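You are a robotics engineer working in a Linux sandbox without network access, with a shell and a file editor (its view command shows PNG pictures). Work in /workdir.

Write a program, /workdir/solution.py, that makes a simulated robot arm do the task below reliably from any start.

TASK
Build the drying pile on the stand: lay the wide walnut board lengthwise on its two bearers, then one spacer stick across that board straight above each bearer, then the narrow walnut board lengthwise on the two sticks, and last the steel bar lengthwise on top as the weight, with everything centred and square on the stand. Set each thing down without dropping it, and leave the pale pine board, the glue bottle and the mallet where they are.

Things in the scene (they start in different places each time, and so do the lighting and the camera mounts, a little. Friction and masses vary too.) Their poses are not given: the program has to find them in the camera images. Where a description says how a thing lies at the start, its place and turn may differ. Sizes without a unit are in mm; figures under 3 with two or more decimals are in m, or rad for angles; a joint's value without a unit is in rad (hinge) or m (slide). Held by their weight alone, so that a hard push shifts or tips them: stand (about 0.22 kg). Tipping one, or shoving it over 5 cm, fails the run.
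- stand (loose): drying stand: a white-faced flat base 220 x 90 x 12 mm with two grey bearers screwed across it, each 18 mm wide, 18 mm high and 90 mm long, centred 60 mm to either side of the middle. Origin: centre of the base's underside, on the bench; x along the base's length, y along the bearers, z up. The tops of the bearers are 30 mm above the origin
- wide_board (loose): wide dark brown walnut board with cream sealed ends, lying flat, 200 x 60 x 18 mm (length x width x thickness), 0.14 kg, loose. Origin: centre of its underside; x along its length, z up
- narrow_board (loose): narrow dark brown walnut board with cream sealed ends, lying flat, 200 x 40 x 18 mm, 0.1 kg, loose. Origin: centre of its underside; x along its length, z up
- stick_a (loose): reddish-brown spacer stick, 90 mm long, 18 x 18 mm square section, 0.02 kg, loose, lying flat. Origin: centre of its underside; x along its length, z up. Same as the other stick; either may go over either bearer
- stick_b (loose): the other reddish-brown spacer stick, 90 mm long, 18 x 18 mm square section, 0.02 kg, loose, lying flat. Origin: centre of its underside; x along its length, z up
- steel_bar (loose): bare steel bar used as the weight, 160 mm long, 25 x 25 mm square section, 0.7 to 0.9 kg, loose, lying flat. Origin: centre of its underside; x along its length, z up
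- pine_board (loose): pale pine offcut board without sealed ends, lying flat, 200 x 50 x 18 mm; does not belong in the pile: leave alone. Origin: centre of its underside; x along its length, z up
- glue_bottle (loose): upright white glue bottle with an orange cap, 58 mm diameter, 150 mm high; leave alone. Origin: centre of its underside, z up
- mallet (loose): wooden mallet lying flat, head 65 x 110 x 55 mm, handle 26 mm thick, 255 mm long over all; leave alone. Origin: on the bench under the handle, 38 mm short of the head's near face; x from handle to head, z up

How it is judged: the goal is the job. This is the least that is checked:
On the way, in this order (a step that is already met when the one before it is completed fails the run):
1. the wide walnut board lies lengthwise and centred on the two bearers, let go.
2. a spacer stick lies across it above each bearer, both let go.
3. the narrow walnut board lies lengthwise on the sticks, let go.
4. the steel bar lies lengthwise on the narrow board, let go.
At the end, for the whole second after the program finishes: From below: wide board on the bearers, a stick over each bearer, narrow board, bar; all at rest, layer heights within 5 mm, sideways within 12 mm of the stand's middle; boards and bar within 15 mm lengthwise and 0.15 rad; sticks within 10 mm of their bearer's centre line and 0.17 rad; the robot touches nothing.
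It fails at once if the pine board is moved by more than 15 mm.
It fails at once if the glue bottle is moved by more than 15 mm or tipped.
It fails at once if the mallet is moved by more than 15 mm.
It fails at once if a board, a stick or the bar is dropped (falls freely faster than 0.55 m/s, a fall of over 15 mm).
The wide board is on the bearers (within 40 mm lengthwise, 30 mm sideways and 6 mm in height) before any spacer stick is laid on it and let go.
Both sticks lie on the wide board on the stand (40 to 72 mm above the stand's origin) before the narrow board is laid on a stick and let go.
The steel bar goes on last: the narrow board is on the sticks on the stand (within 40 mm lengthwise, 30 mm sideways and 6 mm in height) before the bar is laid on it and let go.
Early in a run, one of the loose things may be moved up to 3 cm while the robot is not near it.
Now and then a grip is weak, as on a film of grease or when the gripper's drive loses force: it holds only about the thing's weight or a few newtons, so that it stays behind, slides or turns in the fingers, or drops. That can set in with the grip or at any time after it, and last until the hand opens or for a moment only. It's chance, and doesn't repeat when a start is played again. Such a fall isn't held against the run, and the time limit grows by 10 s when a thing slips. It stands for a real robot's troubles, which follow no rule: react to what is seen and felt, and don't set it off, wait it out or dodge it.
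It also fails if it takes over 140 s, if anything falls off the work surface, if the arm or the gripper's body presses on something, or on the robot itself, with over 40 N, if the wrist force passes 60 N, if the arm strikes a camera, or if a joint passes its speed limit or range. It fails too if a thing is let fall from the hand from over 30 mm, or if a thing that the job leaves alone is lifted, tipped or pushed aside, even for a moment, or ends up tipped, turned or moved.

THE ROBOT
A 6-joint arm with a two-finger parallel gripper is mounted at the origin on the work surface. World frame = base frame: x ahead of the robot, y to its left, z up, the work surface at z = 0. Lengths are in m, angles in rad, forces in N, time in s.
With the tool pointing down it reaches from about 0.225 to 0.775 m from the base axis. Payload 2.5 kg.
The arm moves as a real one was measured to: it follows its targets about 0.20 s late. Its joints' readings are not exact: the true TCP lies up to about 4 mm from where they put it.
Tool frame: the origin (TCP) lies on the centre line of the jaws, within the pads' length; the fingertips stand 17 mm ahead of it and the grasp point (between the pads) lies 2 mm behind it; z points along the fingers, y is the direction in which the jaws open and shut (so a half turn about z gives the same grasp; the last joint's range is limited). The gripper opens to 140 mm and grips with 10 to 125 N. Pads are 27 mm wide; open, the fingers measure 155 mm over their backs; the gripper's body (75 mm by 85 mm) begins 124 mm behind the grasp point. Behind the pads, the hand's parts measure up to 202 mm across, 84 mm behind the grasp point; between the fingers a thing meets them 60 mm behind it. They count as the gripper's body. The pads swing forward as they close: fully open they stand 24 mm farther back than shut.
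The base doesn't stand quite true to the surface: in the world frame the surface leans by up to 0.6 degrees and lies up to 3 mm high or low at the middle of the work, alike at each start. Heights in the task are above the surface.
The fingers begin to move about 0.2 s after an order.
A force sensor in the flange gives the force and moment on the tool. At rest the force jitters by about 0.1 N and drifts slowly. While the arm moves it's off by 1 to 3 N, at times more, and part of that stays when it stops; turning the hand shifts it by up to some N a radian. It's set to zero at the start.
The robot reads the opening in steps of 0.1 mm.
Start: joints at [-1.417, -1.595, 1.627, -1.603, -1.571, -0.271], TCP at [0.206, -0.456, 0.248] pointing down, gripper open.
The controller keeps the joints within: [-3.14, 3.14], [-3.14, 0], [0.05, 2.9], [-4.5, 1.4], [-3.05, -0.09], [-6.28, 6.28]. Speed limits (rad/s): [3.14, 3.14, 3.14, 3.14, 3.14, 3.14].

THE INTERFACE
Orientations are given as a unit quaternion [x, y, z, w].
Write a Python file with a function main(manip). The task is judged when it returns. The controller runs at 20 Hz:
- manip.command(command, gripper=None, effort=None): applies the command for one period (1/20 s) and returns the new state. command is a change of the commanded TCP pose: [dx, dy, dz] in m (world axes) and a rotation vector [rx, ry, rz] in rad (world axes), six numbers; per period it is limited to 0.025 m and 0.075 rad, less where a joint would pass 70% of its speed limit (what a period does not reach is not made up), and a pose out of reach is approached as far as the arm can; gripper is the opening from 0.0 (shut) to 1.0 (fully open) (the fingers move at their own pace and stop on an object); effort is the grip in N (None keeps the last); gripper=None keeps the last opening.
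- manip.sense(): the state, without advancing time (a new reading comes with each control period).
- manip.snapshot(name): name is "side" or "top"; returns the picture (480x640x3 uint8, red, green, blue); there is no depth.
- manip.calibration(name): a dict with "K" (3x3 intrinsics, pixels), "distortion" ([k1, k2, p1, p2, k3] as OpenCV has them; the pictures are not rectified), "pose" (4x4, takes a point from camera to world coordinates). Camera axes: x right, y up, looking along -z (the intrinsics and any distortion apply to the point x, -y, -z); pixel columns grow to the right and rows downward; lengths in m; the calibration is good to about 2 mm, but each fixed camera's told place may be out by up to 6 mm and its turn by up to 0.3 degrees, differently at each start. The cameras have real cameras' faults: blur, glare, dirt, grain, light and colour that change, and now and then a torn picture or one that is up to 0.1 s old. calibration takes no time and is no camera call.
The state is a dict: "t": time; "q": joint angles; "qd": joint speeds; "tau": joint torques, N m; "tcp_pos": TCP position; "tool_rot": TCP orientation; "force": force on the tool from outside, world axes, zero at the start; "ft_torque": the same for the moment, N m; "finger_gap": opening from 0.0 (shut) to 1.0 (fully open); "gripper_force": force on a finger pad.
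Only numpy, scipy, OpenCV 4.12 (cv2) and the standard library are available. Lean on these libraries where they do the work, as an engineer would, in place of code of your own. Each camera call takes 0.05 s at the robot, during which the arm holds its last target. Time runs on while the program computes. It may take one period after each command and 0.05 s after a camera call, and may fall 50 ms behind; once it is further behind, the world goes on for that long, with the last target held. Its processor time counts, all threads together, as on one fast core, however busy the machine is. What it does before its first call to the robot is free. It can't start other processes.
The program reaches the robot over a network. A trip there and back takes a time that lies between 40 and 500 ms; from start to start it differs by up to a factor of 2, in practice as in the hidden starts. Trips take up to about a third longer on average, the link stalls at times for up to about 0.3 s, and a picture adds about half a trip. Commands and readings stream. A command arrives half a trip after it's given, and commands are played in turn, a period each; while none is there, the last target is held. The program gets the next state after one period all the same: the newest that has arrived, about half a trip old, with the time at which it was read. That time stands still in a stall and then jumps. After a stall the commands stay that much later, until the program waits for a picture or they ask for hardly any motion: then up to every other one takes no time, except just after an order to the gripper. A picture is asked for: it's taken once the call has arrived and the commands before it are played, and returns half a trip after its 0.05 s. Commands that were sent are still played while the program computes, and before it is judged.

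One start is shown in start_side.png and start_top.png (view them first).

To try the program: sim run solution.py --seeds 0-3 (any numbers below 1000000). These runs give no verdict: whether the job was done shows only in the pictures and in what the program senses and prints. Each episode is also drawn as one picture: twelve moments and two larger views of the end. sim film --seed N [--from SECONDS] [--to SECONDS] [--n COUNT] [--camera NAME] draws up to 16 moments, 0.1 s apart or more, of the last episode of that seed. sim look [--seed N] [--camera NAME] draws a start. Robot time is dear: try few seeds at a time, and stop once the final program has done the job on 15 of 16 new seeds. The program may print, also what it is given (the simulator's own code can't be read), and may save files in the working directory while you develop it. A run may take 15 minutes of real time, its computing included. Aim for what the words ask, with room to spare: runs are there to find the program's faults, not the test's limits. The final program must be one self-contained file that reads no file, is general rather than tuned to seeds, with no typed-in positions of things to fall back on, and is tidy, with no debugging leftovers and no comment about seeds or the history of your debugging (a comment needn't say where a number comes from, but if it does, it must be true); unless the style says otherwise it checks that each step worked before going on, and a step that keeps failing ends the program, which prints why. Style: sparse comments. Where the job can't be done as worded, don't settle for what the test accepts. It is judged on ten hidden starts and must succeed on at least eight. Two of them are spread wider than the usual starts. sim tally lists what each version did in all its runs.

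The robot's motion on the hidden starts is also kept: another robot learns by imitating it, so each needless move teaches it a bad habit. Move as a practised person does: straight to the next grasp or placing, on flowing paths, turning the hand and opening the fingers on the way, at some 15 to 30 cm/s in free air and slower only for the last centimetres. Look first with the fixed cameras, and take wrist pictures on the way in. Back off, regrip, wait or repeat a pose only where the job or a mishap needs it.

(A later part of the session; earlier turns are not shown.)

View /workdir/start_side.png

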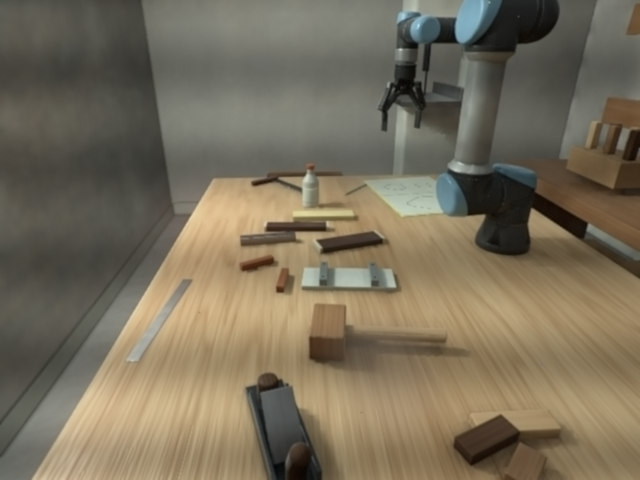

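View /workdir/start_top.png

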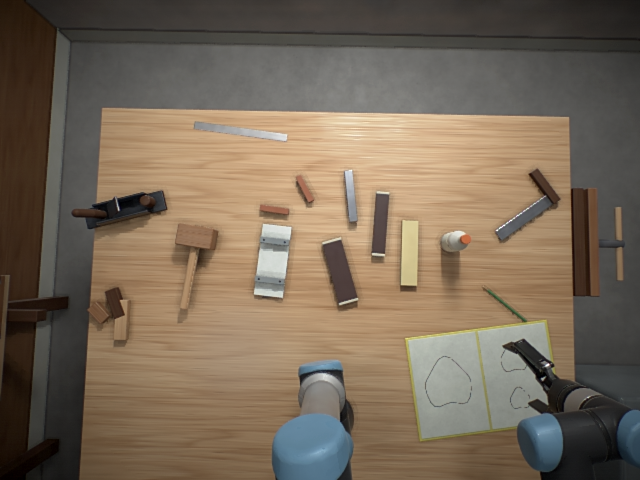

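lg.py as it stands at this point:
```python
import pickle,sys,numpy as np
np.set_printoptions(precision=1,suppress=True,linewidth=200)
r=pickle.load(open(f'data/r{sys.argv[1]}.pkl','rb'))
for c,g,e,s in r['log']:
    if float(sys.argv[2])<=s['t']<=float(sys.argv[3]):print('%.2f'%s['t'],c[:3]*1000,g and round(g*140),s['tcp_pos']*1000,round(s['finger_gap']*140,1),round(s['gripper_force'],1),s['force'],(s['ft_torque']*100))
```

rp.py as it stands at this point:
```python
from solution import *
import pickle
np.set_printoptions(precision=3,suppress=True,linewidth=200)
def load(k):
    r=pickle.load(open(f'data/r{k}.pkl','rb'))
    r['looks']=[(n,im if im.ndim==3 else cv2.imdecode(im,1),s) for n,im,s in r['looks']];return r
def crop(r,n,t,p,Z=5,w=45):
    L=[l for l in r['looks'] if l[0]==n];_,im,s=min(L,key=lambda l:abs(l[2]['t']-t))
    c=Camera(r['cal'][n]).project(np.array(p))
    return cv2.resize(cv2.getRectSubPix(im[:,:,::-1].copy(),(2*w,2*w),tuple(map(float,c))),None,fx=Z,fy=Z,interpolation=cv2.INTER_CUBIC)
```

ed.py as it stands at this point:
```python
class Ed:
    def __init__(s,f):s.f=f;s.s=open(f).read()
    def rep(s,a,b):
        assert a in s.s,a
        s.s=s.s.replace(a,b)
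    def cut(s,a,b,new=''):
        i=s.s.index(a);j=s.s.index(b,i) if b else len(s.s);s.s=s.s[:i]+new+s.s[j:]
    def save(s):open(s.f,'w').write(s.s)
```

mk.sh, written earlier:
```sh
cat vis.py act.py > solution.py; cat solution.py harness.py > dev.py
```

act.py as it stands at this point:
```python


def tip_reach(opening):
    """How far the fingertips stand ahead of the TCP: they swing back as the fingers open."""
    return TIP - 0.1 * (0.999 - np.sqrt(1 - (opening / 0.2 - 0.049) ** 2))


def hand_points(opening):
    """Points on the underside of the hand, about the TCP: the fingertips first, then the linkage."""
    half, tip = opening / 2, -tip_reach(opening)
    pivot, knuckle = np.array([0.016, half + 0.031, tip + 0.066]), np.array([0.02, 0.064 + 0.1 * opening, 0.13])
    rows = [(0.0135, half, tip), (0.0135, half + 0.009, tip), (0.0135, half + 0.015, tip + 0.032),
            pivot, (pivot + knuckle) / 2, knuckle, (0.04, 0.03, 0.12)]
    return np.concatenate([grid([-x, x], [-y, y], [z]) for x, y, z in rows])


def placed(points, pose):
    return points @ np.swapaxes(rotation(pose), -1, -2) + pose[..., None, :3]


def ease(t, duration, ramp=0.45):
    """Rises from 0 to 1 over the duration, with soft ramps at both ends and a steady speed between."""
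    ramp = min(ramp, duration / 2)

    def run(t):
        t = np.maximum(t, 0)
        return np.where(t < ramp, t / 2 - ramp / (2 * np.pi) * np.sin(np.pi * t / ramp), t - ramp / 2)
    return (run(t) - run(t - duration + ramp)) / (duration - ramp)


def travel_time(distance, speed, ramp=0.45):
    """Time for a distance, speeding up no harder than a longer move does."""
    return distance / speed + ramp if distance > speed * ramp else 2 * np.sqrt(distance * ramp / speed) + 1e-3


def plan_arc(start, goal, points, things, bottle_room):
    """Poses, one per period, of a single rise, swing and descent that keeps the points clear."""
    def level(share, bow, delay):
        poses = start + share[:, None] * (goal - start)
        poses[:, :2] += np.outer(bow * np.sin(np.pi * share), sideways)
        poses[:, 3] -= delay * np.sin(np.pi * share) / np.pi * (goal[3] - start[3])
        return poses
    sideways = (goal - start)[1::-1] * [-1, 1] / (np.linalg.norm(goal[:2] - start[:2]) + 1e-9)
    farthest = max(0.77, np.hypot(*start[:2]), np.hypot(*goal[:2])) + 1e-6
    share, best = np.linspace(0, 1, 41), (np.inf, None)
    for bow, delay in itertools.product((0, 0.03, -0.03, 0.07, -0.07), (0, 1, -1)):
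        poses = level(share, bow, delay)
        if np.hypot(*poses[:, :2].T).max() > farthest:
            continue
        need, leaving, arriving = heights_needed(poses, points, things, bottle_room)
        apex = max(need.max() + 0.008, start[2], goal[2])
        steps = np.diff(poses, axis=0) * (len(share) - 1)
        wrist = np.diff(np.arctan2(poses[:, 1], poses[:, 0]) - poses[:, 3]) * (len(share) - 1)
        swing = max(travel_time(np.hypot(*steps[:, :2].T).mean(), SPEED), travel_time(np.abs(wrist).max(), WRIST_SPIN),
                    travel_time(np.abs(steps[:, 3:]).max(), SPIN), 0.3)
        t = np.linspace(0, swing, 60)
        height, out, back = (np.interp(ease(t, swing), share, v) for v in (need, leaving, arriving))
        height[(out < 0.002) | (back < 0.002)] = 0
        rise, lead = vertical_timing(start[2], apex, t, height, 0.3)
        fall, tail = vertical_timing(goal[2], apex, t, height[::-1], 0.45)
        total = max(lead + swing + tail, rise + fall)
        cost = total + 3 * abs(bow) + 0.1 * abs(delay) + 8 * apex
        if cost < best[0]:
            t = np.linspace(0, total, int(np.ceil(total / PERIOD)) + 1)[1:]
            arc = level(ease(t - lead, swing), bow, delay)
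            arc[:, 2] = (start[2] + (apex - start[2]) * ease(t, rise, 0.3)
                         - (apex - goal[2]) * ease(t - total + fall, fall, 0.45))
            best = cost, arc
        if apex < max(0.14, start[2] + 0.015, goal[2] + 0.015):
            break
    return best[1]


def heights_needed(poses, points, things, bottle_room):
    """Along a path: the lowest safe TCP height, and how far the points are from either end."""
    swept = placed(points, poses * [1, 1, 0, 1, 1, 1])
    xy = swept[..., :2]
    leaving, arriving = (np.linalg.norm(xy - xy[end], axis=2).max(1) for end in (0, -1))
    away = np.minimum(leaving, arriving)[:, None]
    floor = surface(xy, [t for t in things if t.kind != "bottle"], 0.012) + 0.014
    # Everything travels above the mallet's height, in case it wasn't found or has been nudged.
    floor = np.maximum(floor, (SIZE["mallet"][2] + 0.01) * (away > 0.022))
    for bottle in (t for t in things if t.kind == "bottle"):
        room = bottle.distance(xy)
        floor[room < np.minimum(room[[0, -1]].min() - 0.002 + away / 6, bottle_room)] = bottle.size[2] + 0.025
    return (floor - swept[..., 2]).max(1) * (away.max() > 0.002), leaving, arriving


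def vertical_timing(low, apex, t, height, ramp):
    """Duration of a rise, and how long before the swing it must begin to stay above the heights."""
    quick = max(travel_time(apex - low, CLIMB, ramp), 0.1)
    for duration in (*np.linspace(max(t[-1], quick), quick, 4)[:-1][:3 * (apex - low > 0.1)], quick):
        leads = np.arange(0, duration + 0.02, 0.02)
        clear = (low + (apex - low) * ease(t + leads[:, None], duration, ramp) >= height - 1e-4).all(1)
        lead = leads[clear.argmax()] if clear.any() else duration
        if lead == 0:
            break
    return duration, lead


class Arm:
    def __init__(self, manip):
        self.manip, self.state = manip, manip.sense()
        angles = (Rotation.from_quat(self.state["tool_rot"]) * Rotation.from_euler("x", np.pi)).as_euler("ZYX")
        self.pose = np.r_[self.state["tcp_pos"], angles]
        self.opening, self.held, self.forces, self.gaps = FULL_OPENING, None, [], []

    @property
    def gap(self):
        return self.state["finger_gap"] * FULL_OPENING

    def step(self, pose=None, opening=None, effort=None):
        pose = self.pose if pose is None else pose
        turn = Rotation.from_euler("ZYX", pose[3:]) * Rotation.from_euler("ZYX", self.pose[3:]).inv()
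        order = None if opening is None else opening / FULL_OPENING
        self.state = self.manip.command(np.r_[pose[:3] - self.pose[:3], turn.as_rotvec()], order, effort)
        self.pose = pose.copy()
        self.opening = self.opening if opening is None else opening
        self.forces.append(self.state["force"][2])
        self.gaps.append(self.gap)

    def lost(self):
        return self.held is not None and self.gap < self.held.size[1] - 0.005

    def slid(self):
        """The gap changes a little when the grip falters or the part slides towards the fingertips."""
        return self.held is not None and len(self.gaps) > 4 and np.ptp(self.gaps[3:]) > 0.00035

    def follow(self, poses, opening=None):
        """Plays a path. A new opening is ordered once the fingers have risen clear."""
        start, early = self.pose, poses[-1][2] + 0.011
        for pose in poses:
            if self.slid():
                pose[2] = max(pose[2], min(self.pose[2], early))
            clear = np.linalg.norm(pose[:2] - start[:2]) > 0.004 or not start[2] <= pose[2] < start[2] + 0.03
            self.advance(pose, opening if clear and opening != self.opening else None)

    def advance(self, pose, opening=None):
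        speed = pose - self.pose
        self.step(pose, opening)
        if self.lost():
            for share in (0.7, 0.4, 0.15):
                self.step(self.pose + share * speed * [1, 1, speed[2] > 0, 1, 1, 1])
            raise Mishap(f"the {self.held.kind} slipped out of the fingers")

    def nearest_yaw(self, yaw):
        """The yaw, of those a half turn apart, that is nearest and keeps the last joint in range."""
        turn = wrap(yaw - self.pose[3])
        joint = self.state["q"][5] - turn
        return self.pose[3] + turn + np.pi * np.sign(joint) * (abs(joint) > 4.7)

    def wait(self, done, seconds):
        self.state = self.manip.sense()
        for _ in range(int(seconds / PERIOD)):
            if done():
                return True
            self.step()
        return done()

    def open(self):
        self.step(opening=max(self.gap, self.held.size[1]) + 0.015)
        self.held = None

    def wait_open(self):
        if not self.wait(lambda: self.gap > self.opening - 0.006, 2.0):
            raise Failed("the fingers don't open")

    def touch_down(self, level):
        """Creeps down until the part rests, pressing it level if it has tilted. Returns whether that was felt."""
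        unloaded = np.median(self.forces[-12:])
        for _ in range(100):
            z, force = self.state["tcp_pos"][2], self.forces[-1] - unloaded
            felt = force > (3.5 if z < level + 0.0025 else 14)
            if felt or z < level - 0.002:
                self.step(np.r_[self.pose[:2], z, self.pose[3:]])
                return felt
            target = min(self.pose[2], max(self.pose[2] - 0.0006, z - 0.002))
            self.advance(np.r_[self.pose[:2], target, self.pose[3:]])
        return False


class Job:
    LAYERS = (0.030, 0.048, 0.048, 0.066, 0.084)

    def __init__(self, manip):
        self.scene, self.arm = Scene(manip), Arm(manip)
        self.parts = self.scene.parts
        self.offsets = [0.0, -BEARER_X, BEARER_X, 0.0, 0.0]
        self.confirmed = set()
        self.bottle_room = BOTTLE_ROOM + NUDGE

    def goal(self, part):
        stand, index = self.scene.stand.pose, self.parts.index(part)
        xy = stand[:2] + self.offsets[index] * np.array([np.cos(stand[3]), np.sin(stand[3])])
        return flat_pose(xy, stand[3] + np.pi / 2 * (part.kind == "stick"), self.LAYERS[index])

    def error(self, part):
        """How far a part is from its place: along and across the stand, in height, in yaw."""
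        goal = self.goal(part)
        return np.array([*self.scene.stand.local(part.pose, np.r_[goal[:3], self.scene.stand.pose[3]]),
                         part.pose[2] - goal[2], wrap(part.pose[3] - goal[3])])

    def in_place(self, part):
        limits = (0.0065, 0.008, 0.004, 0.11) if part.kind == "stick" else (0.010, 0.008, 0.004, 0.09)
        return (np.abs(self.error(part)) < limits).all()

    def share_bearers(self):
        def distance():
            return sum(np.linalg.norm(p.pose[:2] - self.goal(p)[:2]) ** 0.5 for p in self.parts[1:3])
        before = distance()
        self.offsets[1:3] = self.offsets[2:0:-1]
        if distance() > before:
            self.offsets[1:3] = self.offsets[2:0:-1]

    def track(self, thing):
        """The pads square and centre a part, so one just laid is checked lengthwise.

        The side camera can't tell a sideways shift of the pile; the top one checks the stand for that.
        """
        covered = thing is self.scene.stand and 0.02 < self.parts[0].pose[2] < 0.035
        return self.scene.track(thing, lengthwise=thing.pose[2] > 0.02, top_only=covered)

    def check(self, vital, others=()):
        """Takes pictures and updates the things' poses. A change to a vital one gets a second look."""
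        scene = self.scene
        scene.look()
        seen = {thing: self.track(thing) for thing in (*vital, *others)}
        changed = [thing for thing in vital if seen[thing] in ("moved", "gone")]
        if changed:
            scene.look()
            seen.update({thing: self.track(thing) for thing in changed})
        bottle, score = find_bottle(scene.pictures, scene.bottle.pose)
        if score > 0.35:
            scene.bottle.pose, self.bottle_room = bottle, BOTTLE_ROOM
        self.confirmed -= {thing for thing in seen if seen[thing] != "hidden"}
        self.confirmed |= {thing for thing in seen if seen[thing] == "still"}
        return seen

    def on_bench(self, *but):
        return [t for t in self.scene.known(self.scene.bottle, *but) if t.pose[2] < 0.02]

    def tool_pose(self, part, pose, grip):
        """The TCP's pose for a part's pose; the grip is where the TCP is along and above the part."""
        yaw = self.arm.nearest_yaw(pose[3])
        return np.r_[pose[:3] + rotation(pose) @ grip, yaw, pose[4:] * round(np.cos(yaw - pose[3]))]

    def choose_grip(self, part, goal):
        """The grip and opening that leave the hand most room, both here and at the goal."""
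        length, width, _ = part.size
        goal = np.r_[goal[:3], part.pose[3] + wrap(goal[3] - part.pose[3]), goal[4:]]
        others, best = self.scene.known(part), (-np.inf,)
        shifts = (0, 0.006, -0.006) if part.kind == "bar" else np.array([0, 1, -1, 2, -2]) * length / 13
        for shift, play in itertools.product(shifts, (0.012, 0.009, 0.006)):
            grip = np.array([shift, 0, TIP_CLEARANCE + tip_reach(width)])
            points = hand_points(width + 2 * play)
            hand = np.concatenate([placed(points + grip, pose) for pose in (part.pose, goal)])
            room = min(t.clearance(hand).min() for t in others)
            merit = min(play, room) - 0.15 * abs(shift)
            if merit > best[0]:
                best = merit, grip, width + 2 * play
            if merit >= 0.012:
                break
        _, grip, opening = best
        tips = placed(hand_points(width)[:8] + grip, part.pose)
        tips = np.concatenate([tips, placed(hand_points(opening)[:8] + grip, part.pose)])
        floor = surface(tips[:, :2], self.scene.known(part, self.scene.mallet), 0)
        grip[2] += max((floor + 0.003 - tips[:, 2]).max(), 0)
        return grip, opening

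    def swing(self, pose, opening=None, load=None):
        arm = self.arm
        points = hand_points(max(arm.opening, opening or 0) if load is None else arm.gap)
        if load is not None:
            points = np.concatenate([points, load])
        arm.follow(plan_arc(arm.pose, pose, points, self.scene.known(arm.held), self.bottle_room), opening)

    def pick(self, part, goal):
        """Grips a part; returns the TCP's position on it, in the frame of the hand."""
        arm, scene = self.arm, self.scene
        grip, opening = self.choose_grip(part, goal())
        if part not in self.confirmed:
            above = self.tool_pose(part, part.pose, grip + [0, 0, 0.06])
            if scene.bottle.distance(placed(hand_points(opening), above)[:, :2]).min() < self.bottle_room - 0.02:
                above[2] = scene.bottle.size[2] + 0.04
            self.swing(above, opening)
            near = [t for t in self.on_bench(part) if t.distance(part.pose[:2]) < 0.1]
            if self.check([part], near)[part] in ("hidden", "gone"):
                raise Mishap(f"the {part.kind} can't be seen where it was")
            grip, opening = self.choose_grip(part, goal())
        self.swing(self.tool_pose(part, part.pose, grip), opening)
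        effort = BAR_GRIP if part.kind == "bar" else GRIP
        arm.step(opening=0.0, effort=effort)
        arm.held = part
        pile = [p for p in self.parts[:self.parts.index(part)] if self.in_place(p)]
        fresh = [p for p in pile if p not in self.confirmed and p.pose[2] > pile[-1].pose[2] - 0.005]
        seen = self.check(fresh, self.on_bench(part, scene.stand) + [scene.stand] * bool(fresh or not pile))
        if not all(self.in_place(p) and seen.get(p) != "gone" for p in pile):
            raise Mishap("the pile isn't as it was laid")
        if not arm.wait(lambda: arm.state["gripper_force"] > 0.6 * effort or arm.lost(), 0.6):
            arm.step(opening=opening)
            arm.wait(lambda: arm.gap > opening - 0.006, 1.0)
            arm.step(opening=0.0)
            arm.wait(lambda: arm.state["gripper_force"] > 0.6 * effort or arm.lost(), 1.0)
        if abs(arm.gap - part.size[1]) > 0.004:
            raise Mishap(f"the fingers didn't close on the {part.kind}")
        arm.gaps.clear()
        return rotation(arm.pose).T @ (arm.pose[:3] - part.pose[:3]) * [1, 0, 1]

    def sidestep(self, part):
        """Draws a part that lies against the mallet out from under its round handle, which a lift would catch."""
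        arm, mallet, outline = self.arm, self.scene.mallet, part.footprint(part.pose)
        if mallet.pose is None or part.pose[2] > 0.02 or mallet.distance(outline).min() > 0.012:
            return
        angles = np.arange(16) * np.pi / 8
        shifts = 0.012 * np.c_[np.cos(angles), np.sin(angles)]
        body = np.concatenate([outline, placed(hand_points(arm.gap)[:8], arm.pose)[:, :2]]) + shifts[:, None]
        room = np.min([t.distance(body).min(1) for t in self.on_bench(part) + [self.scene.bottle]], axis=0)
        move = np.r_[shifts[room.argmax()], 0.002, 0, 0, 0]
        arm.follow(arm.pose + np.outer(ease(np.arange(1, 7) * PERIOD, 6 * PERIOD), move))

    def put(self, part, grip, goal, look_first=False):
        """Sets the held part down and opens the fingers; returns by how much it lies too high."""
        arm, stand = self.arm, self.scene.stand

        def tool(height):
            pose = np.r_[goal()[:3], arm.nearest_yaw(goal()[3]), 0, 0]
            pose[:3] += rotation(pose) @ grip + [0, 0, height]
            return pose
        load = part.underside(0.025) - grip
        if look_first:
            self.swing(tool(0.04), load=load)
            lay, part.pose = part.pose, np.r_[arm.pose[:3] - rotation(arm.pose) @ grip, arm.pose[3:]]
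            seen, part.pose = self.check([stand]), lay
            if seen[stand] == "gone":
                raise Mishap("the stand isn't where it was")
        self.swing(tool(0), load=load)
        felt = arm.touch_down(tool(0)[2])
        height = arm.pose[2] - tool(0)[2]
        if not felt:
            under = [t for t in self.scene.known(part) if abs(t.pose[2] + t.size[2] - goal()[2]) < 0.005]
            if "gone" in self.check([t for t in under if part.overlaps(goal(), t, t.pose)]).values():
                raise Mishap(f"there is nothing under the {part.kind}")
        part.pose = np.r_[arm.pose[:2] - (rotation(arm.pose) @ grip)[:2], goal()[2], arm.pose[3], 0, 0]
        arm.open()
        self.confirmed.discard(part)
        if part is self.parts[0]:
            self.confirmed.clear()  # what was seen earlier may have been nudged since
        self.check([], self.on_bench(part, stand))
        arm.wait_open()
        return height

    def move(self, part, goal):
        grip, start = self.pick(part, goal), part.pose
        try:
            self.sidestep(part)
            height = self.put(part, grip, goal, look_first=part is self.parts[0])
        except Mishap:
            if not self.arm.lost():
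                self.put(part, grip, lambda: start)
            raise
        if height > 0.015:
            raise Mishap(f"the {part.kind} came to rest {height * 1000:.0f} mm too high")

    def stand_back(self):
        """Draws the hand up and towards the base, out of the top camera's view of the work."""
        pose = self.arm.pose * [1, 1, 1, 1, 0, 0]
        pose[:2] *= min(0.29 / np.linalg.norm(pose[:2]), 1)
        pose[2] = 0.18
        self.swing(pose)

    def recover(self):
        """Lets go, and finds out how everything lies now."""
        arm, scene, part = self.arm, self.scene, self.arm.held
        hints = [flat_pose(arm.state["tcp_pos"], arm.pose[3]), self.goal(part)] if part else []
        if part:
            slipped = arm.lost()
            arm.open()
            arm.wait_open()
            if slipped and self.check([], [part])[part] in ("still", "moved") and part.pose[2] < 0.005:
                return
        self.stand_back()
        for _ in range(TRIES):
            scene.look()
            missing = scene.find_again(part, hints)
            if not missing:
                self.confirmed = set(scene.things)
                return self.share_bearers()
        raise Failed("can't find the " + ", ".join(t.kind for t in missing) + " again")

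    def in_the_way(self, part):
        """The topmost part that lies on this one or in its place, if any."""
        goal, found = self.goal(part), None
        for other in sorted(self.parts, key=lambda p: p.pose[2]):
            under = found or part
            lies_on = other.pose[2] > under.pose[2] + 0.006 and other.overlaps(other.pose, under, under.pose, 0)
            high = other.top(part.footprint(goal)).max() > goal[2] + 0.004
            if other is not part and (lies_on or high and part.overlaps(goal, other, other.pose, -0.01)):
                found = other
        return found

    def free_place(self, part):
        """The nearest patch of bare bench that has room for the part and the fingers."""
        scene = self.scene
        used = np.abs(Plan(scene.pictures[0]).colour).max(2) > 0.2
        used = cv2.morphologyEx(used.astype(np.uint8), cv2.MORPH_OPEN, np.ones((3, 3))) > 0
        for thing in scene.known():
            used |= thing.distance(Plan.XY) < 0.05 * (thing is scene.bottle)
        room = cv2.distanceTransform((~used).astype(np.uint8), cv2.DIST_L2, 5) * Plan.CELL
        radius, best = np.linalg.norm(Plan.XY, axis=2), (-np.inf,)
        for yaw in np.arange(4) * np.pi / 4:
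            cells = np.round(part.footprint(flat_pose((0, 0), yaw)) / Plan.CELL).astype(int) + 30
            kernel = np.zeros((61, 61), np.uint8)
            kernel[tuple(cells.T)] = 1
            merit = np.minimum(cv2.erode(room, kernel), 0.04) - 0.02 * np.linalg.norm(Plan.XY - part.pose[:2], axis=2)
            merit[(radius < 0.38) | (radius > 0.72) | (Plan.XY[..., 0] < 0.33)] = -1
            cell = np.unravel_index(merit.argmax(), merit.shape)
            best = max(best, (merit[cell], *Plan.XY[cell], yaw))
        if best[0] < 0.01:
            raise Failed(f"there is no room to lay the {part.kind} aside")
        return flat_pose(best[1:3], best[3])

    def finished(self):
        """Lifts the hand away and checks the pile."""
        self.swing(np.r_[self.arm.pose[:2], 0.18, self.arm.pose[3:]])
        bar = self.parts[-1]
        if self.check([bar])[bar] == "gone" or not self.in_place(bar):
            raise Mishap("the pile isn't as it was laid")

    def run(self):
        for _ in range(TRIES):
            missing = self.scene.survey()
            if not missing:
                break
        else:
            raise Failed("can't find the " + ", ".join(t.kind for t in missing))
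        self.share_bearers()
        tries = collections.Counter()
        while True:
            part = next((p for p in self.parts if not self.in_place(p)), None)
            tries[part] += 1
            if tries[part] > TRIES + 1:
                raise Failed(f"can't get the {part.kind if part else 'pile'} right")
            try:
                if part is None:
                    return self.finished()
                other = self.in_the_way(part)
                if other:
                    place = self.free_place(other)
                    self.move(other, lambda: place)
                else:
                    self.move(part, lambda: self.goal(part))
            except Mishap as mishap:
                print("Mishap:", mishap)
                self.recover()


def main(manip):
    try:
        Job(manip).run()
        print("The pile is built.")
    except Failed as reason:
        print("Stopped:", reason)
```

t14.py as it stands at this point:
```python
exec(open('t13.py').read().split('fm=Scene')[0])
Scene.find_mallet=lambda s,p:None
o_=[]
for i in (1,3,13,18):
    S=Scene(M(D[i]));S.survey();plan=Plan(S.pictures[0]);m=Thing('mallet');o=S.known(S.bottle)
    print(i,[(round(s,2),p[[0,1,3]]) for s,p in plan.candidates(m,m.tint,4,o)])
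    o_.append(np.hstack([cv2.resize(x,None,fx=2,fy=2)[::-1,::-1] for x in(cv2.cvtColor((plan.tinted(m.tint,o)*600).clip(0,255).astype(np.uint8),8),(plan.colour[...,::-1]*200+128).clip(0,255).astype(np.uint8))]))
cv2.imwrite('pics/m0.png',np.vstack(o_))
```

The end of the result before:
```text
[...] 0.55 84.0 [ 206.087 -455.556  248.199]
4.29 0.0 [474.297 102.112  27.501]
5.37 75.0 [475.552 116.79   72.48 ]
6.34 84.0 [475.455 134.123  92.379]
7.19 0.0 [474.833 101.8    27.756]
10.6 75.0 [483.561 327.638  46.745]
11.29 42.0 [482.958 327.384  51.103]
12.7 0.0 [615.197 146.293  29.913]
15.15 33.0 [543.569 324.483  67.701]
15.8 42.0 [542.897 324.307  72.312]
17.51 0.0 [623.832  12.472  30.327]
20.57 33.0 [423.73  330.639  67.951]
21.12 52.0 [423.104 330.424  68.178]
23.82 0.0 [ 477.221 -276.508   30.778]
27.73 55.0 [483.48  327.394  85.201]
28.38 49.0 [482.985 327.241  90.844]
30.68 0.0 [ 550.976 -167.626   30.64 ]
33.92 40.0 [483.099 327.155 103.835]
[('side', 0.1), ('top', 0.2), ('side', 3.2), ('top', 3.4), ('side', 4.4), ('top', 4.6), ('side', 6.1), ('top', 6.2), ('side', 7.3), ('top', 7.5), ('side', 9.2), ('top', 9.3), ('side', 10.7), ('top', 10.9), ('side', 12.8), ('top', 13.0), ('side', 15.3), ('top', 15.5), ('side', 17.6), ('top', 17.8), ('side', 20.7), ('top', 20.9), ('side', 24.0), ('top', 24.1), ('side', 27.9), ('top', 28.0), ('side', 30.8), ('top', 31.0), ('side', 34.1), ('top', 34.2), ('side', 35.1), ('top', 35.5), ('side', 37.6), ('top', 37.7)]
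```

```bash
cd /workdir && python3 lg.py 428415 22.9 25.4; cat > t15.py <<'E'
from rp import *
r=load(428415)
P=dict(r['survey']);b=Thing('bottle');b.pose=P['bottle'];n=Thing('narrow board');n.pose=P['narrow board']
for sh in (0,.015,.031,.046,.061,-.031,-.046):
    for play in(.006,.009,.012):
        g=np.array([sh,0,TIP_CLEARANCE+tip_reach(.04)]);h=placed(hand_points(.04+2*play)+g,n.pose)
        print(sh,play,(b.clearance(h).reshape(-1,4).min(1)*1000).round(1),h[::4,2])
E
python3 t15.py; sim film --seed 409 --camera side --from 23.2 --to 24.7 --n 4
```

```text
22.92 [  1.3 -14.4  -0. ] None [461.8 -90.6 102. ] 52.0 0.0 [ 1.3  0.9 -1. ] [-2.3  1.8 -0.7]
22.98 [  1.3 -14.4  -0.2] None [ 463.3 -107.3  102. ] 52.0 0.0 [ 1.   1.5 -1.2] [-2.5  3.3  1.4]
23.02 [  1.3 -14.4  -0.9] None [ 464.4 -119.3  102. ] 52.0 0.0 [0.7 0.7 0.4] [-2.7  2.6 -1.2]
23.07 [  1.3 -14.4  -2.1] None [ 465.9 -136.1  102. ] 52.0 0.0 [0.4 1.4 1.2] [-2.5  2.2 -0.2]
23.12 [  1.3 -14.3  -3.7] None [ 467.1 -150.4  102. ] 52.0 0.0 [1.3 0.2 0.6] [-1.4  1.3  0.2]
23.18 [  1.2 -13.6  -5.4] None [ 468.4 -164.8  101.7] 52.0 0.0 [ 1.4  0.8 -0.2] [-1.   1.9 -0.8]
23.23 [  1.1 -12.1  -7. ] None [ 469.7 -179.2  101. ] 52.0 0.0 [2.6 1.2 0.8] [-1.9  2.8 -0.1]
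23.27 [  0.9 -10.   -8.3] None [ 471.  -193.6   99.4] 52.0 0.0 [ 3.1  0.7 -0.3] [-2.   2.8 -1.8]
23.32 [ 0.7 -7.6 -9.2] None [ 472.3 -207.7   96.8] 52.0 0.0 [3.8 0.1 1.9] [-5.   2.6 -1.1]
23.37 [ 0.5 -5.1 -9.4] None [ 473.3 -219.2   93.6] 52.0 0.0 [ 3.  -0.4  1.6] [-9.9  2.5 -2.4]
23.43 [ 0.3 -2.9 -9. ] None [ 474.5 -234.    87.6] 52.0 0.0 [ 2.2 -0.9  0.9] [-12.7   3.   -1.3]
23.48 [ 0.1 -1.2 -8.1] None [ 475.4 -245.2   81. ] 52.0 0.0 [2.3 0.8 0.3] [-16.9   1.4  -2. ]
23.52 [ 0.  -0.2 -6.7] None [ 476.1 -254.7   73.4] 52.0 0.0 [ 2.3  0.6 -0. ] [-17.4   1.5  -0.6]
23.57 [ 0.  -0.  -5.1] None [ 476.6 -262.2   65.2] 52.0 0.0 [2.5 1.7 0.8] [-17.8   2.2  -1.7]
23.62 [ 0.   0.  -3.4] None [ 476.8 -267.7   56.8] 52.0 0.0 [2.3 0.7 1. ] [-14.2   1.5  -1. ]
23.68 [ 0.   0.  -1.9] None [ 477.  -271.6   48.9] 52.0 0.0 [1.6 0.8 0.3] [-11.3   3.2  -3.3]
23.73 [ 0.   0.  -0.7] None [ 477.1 -274.1   41.7] 52.0 0.0 [2.2 0.6 0. ] [-9.2  2.3 -2.5]
23.77 [ 0.   0.  -0.1] None [ 477.1 -275.6   35.5] 52.0 0.0 [ 2.7  0.1 -0.5] [-5.   4.4 -3. ]
23.82 [0. 0. 0.] 0.0 [ 477.2 -276.5   30.8] 52.0 0.0 [ 2.1  0.1 -0.3] [-5.4  2.8 -2.6]
24.22 [0.  0.  0.2] None [ 477.5 -278.3   21.3] 39.3 14.3 [0.5 1.9 9.1] [55.5 53.9 -4.1]
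24.27 [0.  0.  1.5] None [ 477.5 -278.3   21.3] 39.3 14.3 [0.2 1.9 9.6] [58.1 56.9 -2.4]
24.32 [0.  0.  3.6] None [ 477.5 -278.4   21.2] 39.3 14.3 [0.6 2.  9.6] [59.2 55.5 -4.3]
24.38 [0.  0.2 6.1] None [ 477.5 -278.3   21.3] 39.3 13.9 [2.5 0.5 4.2] [ 4.5 -8.2 -3.8]
24.42 [0.  1.2 8.3] None [ 477.4 -278.2   21.4] 39.3 13.5 [ 2.   0.3 -1.1] [-2.9  3.4 -3.3]
24.48 [0.  2.9 9.6] None [ 477.1 -278.    22.7] 39.3 13.5 [ 1.9  0.6 -1.5] [-1.3  5.  -3.7]
24.52 [0.  5.  9.9] None [ 477.1 -277.8   25.5] 39.3 13.5 [ 1.2  0.9 -1.7] [-4.2  4.3 -3.3]
24.57 [0.1 7.5 9.9] None [ 477.1 -277.3   30. ] 39.3 13.5 [ 1.7  0.3 -2.9] [-8.3  4.5 -3.5]
24.62 [0.1 9.9 9.9] None [ 477.1 -276.4   35. ] 39.3 13.5 [ 2.6 -0.1 -2.5] [-12.2   6.4  -6.6]
24.68 [ 0.1 11.9  9.5] None [ 477.3 -274.1   43.3] 39.3 13.5 [ 1.4 -0.6 -1.7] [-15.5   4.6  -4.1]
24.72 [ 0.1 13.4  7.9] None [ 477.4 -271.3   49.9] 39.3 13.5 [ 1.9 -1.6 -1.9] [-19.2   5.2  -4.7]
24.77 [ 0.1 14.2  5.6] None [ 477.6 -265.2   59.9] 39.3 13.5 [ 2.5 -1.3 -1.7] [-21.1   6.7  -5.9]
24.82 [ 0.1 14.3  3.2] None [ 477.8 -257.8   68.8] 39.3 13.5 [ 2.1 -1.4 -1.2] [-19.2   4.5  -4.3]
24.86 [ 0.1 14.3  1.1] None [ 478.  -251.9   74.8] 39.3 13.5 [ 2.6 -1.  -1. ] [-19.2   5.   -2.9]
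24.86 [ 0.1 14.3  0.1] None [ 478.  -251.9   74.8] 39.3 13.5 [ 2.6 -1.  -1. ] [-19.2   5.   -2.9]
24.86 [ 0.1 14.3  0. ] None [ 478.  -251.9   74.8] 39.3 13.5 [ 2.6 -1.  -1. ] [-19.2   5.   -2.9]
24.86 [ 0.1 14.3  0. ] None [ 478.  -251.9   74.8] 39.3 13.5 [ 2.6 -1.  -1. ] [-19.2   5.   -2.9]
24.86 [ 0.1 14.3  0. ] None [ 478.  -251.9   74.8] 39.3 13.5 [ 2.6 -1.  -1. ] [-19.2   5.   -2.9]
25.12 [ 0.1 14.3  0. ] None [ 478.8 -195.8  103.3] 39.3 13.5 [ 1.8  1.4 -0.3] [21.3  5.8 -2.9]
25.18 [ 0.1 14.3 -0. ] None [ 478.6 -191.1  104.7] 39.3 13.5 [ 2.4  0.8 -1.4] [12.1  3.9 -2.5]
25.23 [ 0.1 14.3  0. ] None [ 478.5 -187.8  105.6] 39.3 13.5 [ 2.  -0.9 -0.3] [-14.4   6.2  -3.6]
25.27 [ 0.1 14.3  0. ] None [ 478.4 -183.1  106. ] 39.3 13.5 [ 1.4 -2.2 -0.9] [-26.8   5.6  -5.4]
25.32 [ 0.1 14.3  0. ] None [ 478.5 -175.8  106.3] 39.3 13.5 [ 1.8 -1.8 -0.5] [-21.7   4.9  -6.2]
25.37 [ 0.1 14.3  0. ] None [ 478.7 -167.9  106.5] 39.3 13.5 [ 1.8 -2.1 -0.2] [-17.5   4.5  -5.1]
0 0.006 [27.7 18.9 13.1 -1.   1.   5.6 48.5] [0.006 0.006 0.038 0.072 0.111 0.151 0.141]
0 0.009 [24.7 16.  10.2 -3.7 -0.2  5.2 48.5] [0.006 0.006 0.038 0.072 0.111 0.151 0.141]
0 0.012 [21.8 13.1  7.3 -6.3 -1.4  4.8 48.5] [0.007 0.007 0.039 0.073 0.112 0.151 0.141]
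0.015 0.006 [26.4 17.4 11.4 -4.5 -4.1 -1.8 42.1] [0.006 0.006 0.038 0.072 0.111 0.151 0.141]
0.015 0.009 [23.4 14.4  8.4 -7.5 -5.7 -2.3 42.1] [0.006 0.006 0.038 0.072 0.111 0.151 0.141]
0.015 0.012 [ 20.4  11.4   5.4 -10.5  -7.2  -2.9  42.1] [0.007 0.007 0.039 0.073 0.112 0.151 0.141]
0.031 0.006 [28.6 19.9 14.3 -1.5 -1.6 -0.2 37.3] [0.006 0.006 0.038 0.072 0.111 0.151 0.141]
0.031 0.009 [25.7 17.1 11.5 -4.2 -3.  -0.7 37.3] [0.006 0.006 0.038 0.072 0.111 0.151 0.141]
0.031 0.012 [22.8 14.3  8.7 -6.8 -4.3 -1.2 37.3] [0.007 0.007 0.039 0.073 0.112 0.151 0.141]
0.046 0.006 [34.1 26.2 21.2  7.2  7.8 10.3 36.6] [0.006 0.006 0.038 0.072 0.111 0.151 0.141]
0.046 0.009 [31.4 23.7 18.8  5.2  6.9  9.9 36.6] [0.006 0.006 0.038 0.072 0.111 0.151 0.141]
0.046 0.012 [28.8 21.2 16.4  3.2  6.   9.6 36.6] [0.007 0.007 0.039 0.073 0.112 0.151 0.141]
0.061 0.006 [42.2 35.3 30.9 18.9 20.2 23.5 39.8] [0.006 0.006 0.038 0.072 0.111 0.151 0.141]
0.061 0.009 [39.8 33.1 28.9 17.2 19.5 23.2 39.8] [0.006 0.006 0.038 0.072 0.111 0.151 0.141]
0.061 0.012 [37.5 30.9 26.9 15.8 19.  23.  39.8] [0.007 0.007 0.039 0.073 0.112 0.151 0.141]
-0.031 0.006 [29.2 20.6 15.  -0.5 -0.6  1.  36.9] [0.006 0.006 0.038 0.072 0.111 0.151 0.141]
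-0.031 0.009 [26.3 17.8 12.3 -3.1 -1.9  0.5 36.9] [0.006 0.006 0.038 0.072 0.111 0.151 0.141]
-0.031 0.012 [23.5 15.   9.5 -5.6 -3.2  0.  36.9] [0.007 0.007 0.039 0.073 0.112 0.151 0.141]
-0.046 0.006 [35.1 27.4 22.5  8.8  9.5 12.1 36.8] [0.006 0.006 0.038 0.072 0.111 0.151 0.141]
-0.046 0.009 [32.5 24.9 20.1  6.8  8.6 11.7 36.8] [0.006 0.006 0.038 0.072 0.111 0.151 0.141]
-0.046 0.012 [29.9 22.5 17.7  4.9  7.8 11.4 36.8] [0.007 0.007 0.039 0.073 0.112 0.151 0.141]
picture: /workdir/pics/part_26_409.png
```

```bash
cd /workdir && cp act.py act16.py && python3 - <<'E'
from ed import Ed
e=Ed('act.py')
e.rep('grid([-x, x], [-y, y], [z])','grid([-x, 0, x], [-y, y], [z])')
e.rep('''        tips = placed(hand_points(width)[:8] + grip, part.pose)
        tips = np.concatenate([tips, placed(hand_points(opening)[:8] + grip, part.pose)])
''','''        tips = placed(np.concatenate([fingertips(width), fingertips(opening)]) + grip, part.pose)
''')
e.rep('placed(hand_points(arm.gap)[:8], arm.pose)','placed(fingertips(arm.gap), arm.pose)')
e.rep('''def placed(points''','''def fingertips(opening):
    return hand_points(opening)[:12]


def placed(points''')
e.rep('''        shifts = (0, 0.006, -0.006) if part.kind == "bar" else np.array([0, 1, -1, 2, -2]) * length / 13
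''','''        shifts = np.array([0, 1, -1, 2, -2, 3, -3, 4, -4]) * (0.0015 if part.kind == "bar" else length / 13)
''')
e.rep('''merit = min(play, room) - 0.15 * abs(shift)''','''merit = min(play, room) + 3 * min(room - 0.005, 0) - 0.15 * abs(shift)''')
e.save()
E
sh mk.sh; cat > t16.py <<'E'
exec(open('t13.py').read().split('fm=Scene')[0])
for i,d in enumerate(D):
    J=Job(M(d));S=J.scene;S.survey();J.share_bearers();o=[];t0=time.process_time()
    for p in J.parts:
        goal=J.goal(p);g,op=J.choose_grip(p,goal);goal[3]=p.pose[3]+wrap(goal[3]-p.pose[3])
        h=np.concatenate([placed(hand_points(op)+g,q) for q in(p.pose,goal)])
        room,k=min((t.clearance(h).min(),t.kind) for t in S.known(p))
        if room<.012 or g[0] or op-p.size[1]<.023:o.append(f'{p.kind}: sh{g[0]*1e3:.0f} play{(op-p.size[1])*500:.0f} room{room*1e3:.0f} {k}')
        gap=S.bottle.distance(p.footprint(p.pose)).min()
        if gap<.07:o.append(f'[{p.kind} gap {gap*1e3:.0f}]')
        p.pose=goal
    print(i,round(time.process_time()-t0,2),o)
E
python3 t16.py
```

```text
data/r459492.pkl pickle data was truncated
0 0.1 ['wide board: sh0 play9 room10 bottle', '[wide board gap 55]']
1 0.07 ['stick: sh7 play12 room11 stick']
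2 0.03 []
3 0.03 []
4 0.08 ['stick: sh-7 play12 room11 stick']
5 0.04 ['[narrow board gap 59]']
6 0.05 []
7 0.07 ['narrow board: sh-31 play12 room13 bottle', '[narrow board gap 50]']
8 0.04 []
9 0.04 []
10 0.05 []
11 0.09 ['stick: sh0 play9 room10 bar']
12 0.04 []
13 0.06 ['wide board: sh0 play9 room10 bottle']
14 0.1 ['wide board: sh0 play12 room12 stick', '[stick gap 66]', '[narrow board gap 26]']
15 0.08 ['wide board: sh31 play12 room14 bottle', '[wide board gap 41]']
16 0.09 ['stick: sh0 play12 room11 pine board', '[narrow board gap 56]']
17 0.11 ['narrow board: sh0 play12 room12 bar', '[narrow board gap 69]']
18 0.03 []
19 0.09 ['narrow board: sh0 play12 room11 bar']
20 0.07 ['stick: sh7 play12 room10 stick']
21 0.08 ['stick: sh0 play12 room10 stick']
22 0.04 []
23 0.09 ['narrow board: sh62 play12 room16 bottle', '[narrow board gap 38]']
24 0.08 ['stick: sh0 play9 room10 bar']
25 0.1 ['wide board: sh31 play12 room14 bottle', '[wide board gap 41]']
26 0.1 ['stick: sh0 play12 room11 bar']
27 0.05 ['[narrow board gap 59]']
28 0.04 []
29 0.03 []
30 0.07 ['wide board: sh0 play9 room10 bottle', '[wide board gap 55]']
31 0.03 []
32 0.09 ['wide board: sh0 play12 room11 bottle']
33 0.03 []
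34 0.04 []
35 0.03 ['[stick gap 66]', '[narrow board gap 26]']
36 0.03 []
37 0.04 []
38 0.08 ['wide board: sh0 play9 room10 bottle']
39 0.03 []
40 0.03 []
41 0.1 ['narrow board: sh0 play12 room11 bar', '[narrow board gap 69]']
```

```bash
cd /workdir && python3 - <<'E'
from ed import Ed
e=Ed('act.py')
e.rep('''np.array([0, 1, -1, 2, -2, 3, -3, 4, -4]) * (0.0015 if''','''np.array([0, 1, -1, 2, -2, 3, -3]) * (0.002 if''')
e.save()
E
sh mk.sh; python3 t16.py | grep -E '^(23|7|15) '
(cat solution.py; cat <<'E'
_cg = Job.choose_grip
def _forced(s, part, goal):
    g, o = _cg(s, part, goal)
    if part.kind == "wide board": g[0] = 0.046
    if part.kind == "stick": g[0] = 0.021
    return g, o
Job.choose_grip = _forced
E
cat harness.py) > dev2.py; sim run dev2.py --seeds 409; sim tally | tail -2; grep -v cap data/r428415.txt
```

```text
7 0.06 ['narrow board: sh-31 play12 room13 bottle', '[narrow board gap 50]']
15 0.07 ['wide board: sh31 play12 room14 bottle', '[wide board gap 41]']
23 0.06 ['narrow board: sh-46 play9 room7 bottle', '[narrow board gap 38]']
seed 409: ran (38.68 s, 0.72 s of it while the program computed)
  peaks (forces smoothed over 0.04 s; joint_speed as a share of its limit): {'wrist_N': 14.07, 'joint_speed': 0.44}
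  printed:
    Mishap: the stick slipped out of the fingers
    The pile is built.
    FINAL wide board [-0.2  4.3  0.  16. ] 0.86 21
    FINAL stick [ 0.6  1.9  0.  -0. ] 0.8 14
    FINAL stick [  1.4   2.5   0.  -31.1] 0.85 14
    FINAL narrow board [-1.4  4.5  0.  14. ] 0.79 37
    FINAL bar [ 0.2  1.8  0.  -0. ] 0.96 32
    KEY 428415 
seed 409 drawn, picture: /workdir/pics/film_90_409.png
1 run
version 17, dev2.py: 1 runs, on seeds 409; peak wrist force 14 N, highest fall 0 mm, largest shift of a thing to be left alone 0 mm
The program as it stands hasn't run.
 0.38 survey []
 4.72     moved stand [ 18.2 -11.1  -3.6]
 7.65 touch wide board 0.3 gap 59.5 grip 12.8
10.11     hidden stick [0. 0. 0.]
10.88 RECOVER
11.57   -> [('wide board', [0.483, 0.327, 0.029, -0.052, 0.0, 0.0]), ('stick', [0.616, 0.145, -0.001, -1.056, 0.0, 0.0]), ('stick', [0.624, 0.011, -0.001, 1.382, 0.0, 0.0]), ('narrow board', [0.477, -0.278, 0.001, -0.105, 0.0, 0.0]), ('bar', [0.551, -0.17, 0.0, -0.385, 0.0, 0.0])]
12.88     hidden stick [0. 0. 0.]
14.93 touch stick 0.3 gap 17.3 grip 14.1
17.56     moved bar [-32.3 -17.8 377.5]
20.21 touch stick 0.0 gap 17.3 grip 13.8
20.54     moved bar [  32.3   17.5 -382.5]
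27.40 touch narrow board 0.4 gap 39.3 grip 14.0
33.62 touch bar 0.3 gap 24.1 grip 17.7
35.06 end
```

```bash
cd /workdir && awk 'length>120' solution.py; python3 -m pyflakes solution.py 2>&1 | head; for r in 500-507 508-515; do sim run solution.py --seeds $r | grep -v -e drawn -e printed; sim tally | tail -1; done; python3 - <<'E'
import cv2,glob,numpy as np
o=[]
for s in range(500,516):
    a=cv2.imread(glob.glob(f'pics/film_*_{s}.png')[-1])
    o.append(cv2.putText(cv2.resize(a[800:1000,760:1060],None,fx=1.4,fy=1.4,interpolation=cv2.INTER_CUBIC),str(s),(5,20),0,.7,(255,255,255),2))
cv2.imwrite('pics/m0.png',np.vstack([np.hstack(o[i:i+4]) for i in range(0,16,4)]))
E
```

View /workdir/pics/m0.png

```text
seed 500: ran (28.52 s, 0.72 s of it while the program computed)
  peaks (forces smoothed over 0.04 s; joint_speed as a share of its limit): {'wrist_N': 17.8, 'joint_speed': 0.5}
    The pile is built.
seed 501: ran (31.22 s, 0.72 s of it while the program computed)
  peaks (forces smoothed over 0.04 s; joint_speed as a share of its limit): {'wrist_N': 11.3, 'joint_speed': 0.51}
    The pile is built.
seed 502: ran (32.62 s, 0.66 s of it while the program computed)
  peaks (forces smoothed over 0.04 s; joint_speed as a share of its limit): {'wrist_N': 12.52, 'joint_speed': 0.43}
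    The pile is built.
seed 503: ran (31.44 s, 0.64 s of it while the program computed)
  peaks (forces smoothed over 0.04 s; joint_speed as a share of its limit): {'wrist_N': 16.33, 'joint_speed': 0.52}
    Mishap: the wide board slipped out of the fingers
    The pile is built.
seed 504: ran (31.91 s, 0.62 s of it while the program computed)
  peaks (forces smoothed over 0.04 s; joint_speed as a share of its limit): {'wrist_N': 13.66, 'joint_speed': 0.53}
    The pile is built.
seed 505: ran (30.97 s, 0.73 s of it while the program computed)
  peaks (forces smoothed over 0.04 s; joint_speed as a share of its limit): {'wrist_N': 13.31, 'joint_speed': 0.46}
    The pile is built.
seed 506: ran (35.15 s, 0.91 s of it while the program computed)
  peaks (forces smoothed over 0.04 s; joint_speed as a share of its limit): {'wrist_N': 19.35, 'joint_speed': 0.42}
    Mishap: the bar slipped out of the fingers
    The pile is built.
seed 507: ran (31.07 s, 0.55 s of it while the program computed)
  peaks (forces smoothed over 0.04 s; joint_speed as a share of its limit): {'wrist_N': 21.88, 'joint_speed': 0.52}
    The pile is built.
8 run
version 18, solution.py as it stands: 8 runs, on seeds 500-507; peak wrist force 22 N, highest fall 0 mm, largest shift of a thing to be left alone 0 mm
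seed 508: ran (31.17 s, 0.69 s of it while the program computed)
  peaks (forces smoothed over 0.04 s; joint_speed as a share of its limit): {'wrist_N': 38.93, 'joint_speed': 0.4}
    The pile is built.
seed 509: ran (36.23 s, 0.66 s of it while the program computed)
  peaks (forces smoothed over 0.04 s; joint_speed as a share of its limit): {'wrist_N': 15.32, 'joint_speed': 0.51}
    The pile is built.
seed 510: ran (34.47 s, 0.77 s of it while the program computed)
  peaks (forces smoothed over 0.04 s; joint_speed as a share of its limit): {'wrist_N': 19.1, 'joint_speed': 0.33}
    Mishap: the bar slipped out of the fingers
    The pile is built.
seed 511: ran (32.78 s, 0.72 s of it while the program computed)
  peaks (forces smoothed over 0.04 s; joint_speed as a share of its limit): {'wrist_N': 36.35, 'joint_speed': 0.48}
    Mishap: the stick slipped out of the fingers
    The pile is built.
seed 512: ran (28.52 s, 0.63 s of it while the program computed)
  peaks (forces smoothed over 0.04 s; joint_speed as a share of its limit): {'wrist_N': 18.01, 'joint_speed': 0.45}
    The pile is built.
seed 513: ran (32.51 s, 0.63 s of it while the program computed)
  peaks (forces smoothed over 0.04 s; joint_speed as a share of its limit): {'wrist_N': 13.57, 'joint_speed': 0.53}
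    The pile is built.
seed 514: ran (31.32 s, 0.65 s of it while the program computed)
  peaks (forces smoothed over 0.04 s; joint_speed as a share of its limit): {'wrist_N': 18.17, 'joint_speed': 0.47}
    The pile is built.
seed 515: ran (31.78 s, 0.76 s of it while the program computed)
  peaks (forces smoothed over 0.04 s; joint_speed as a share of its limit): {'wrist_N': 15.57, 'joint_speed': 0.57}
    The pile is built.
8 run
version 18, solution.py as it stands: 16 runs, on seeds 500-515; peak wrist force 39 N, highest fall 0 mm, largest shift of a thing to be left alone 0 mm
```

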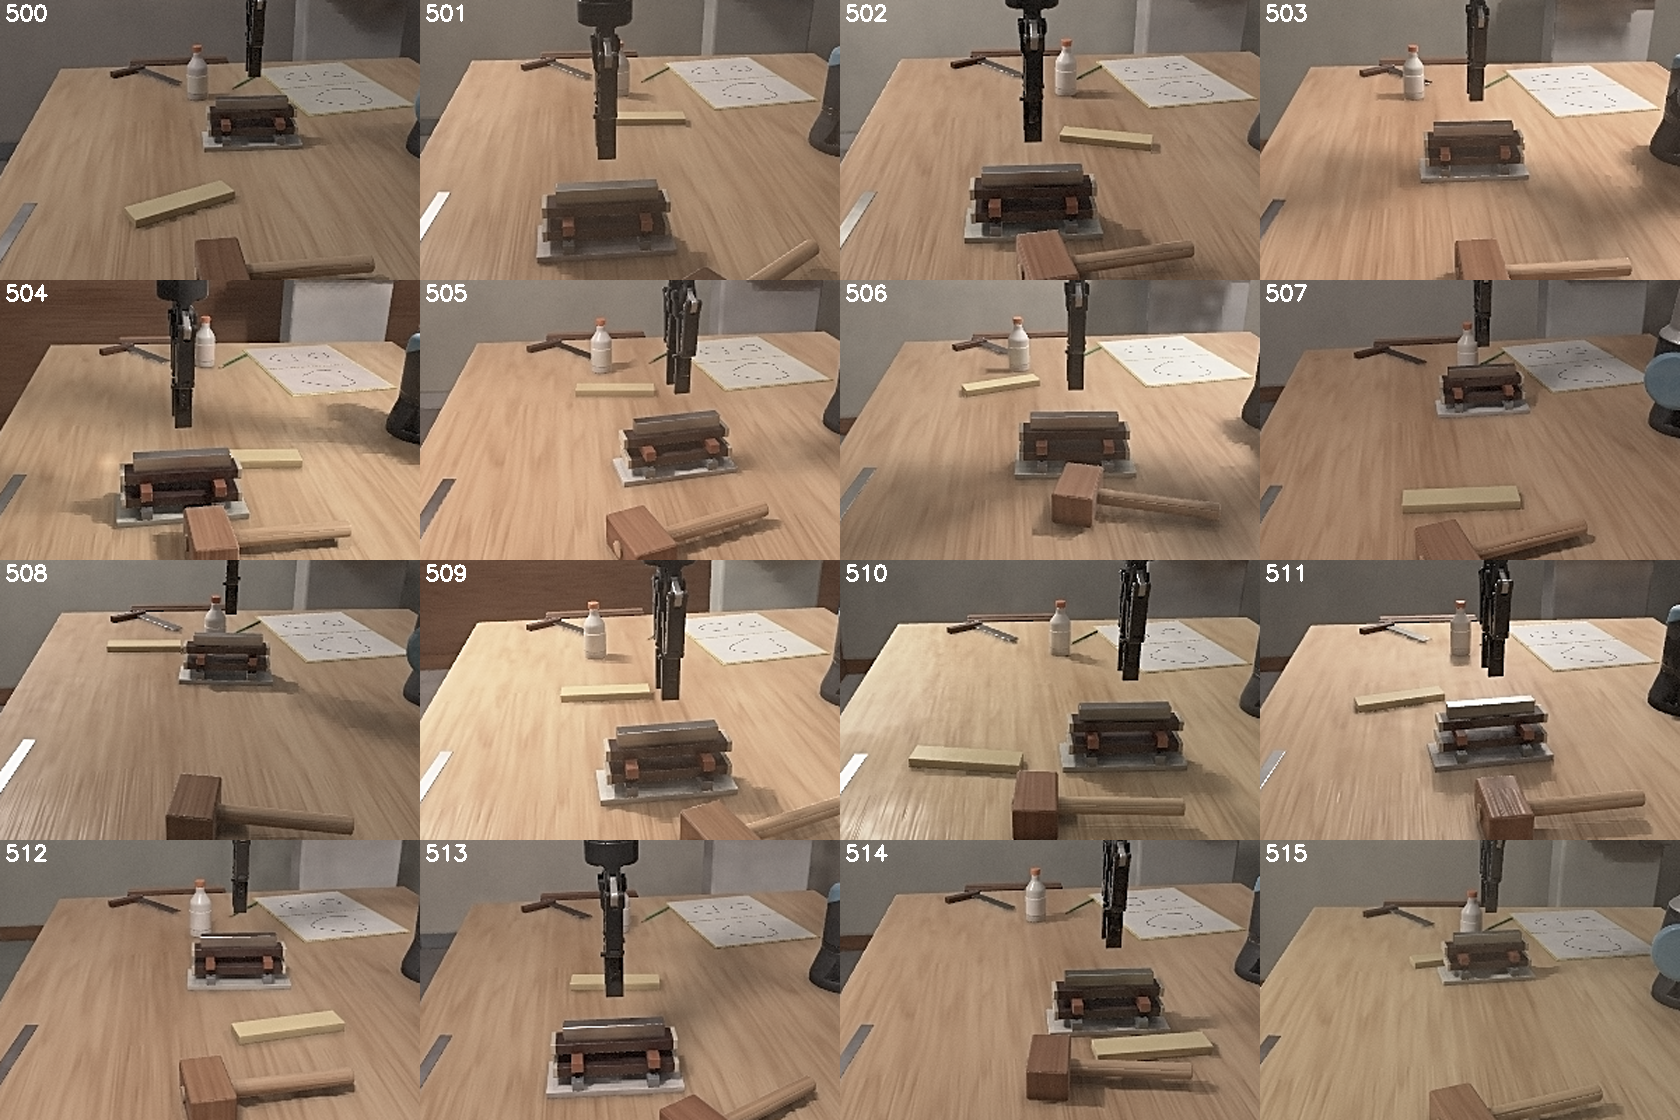

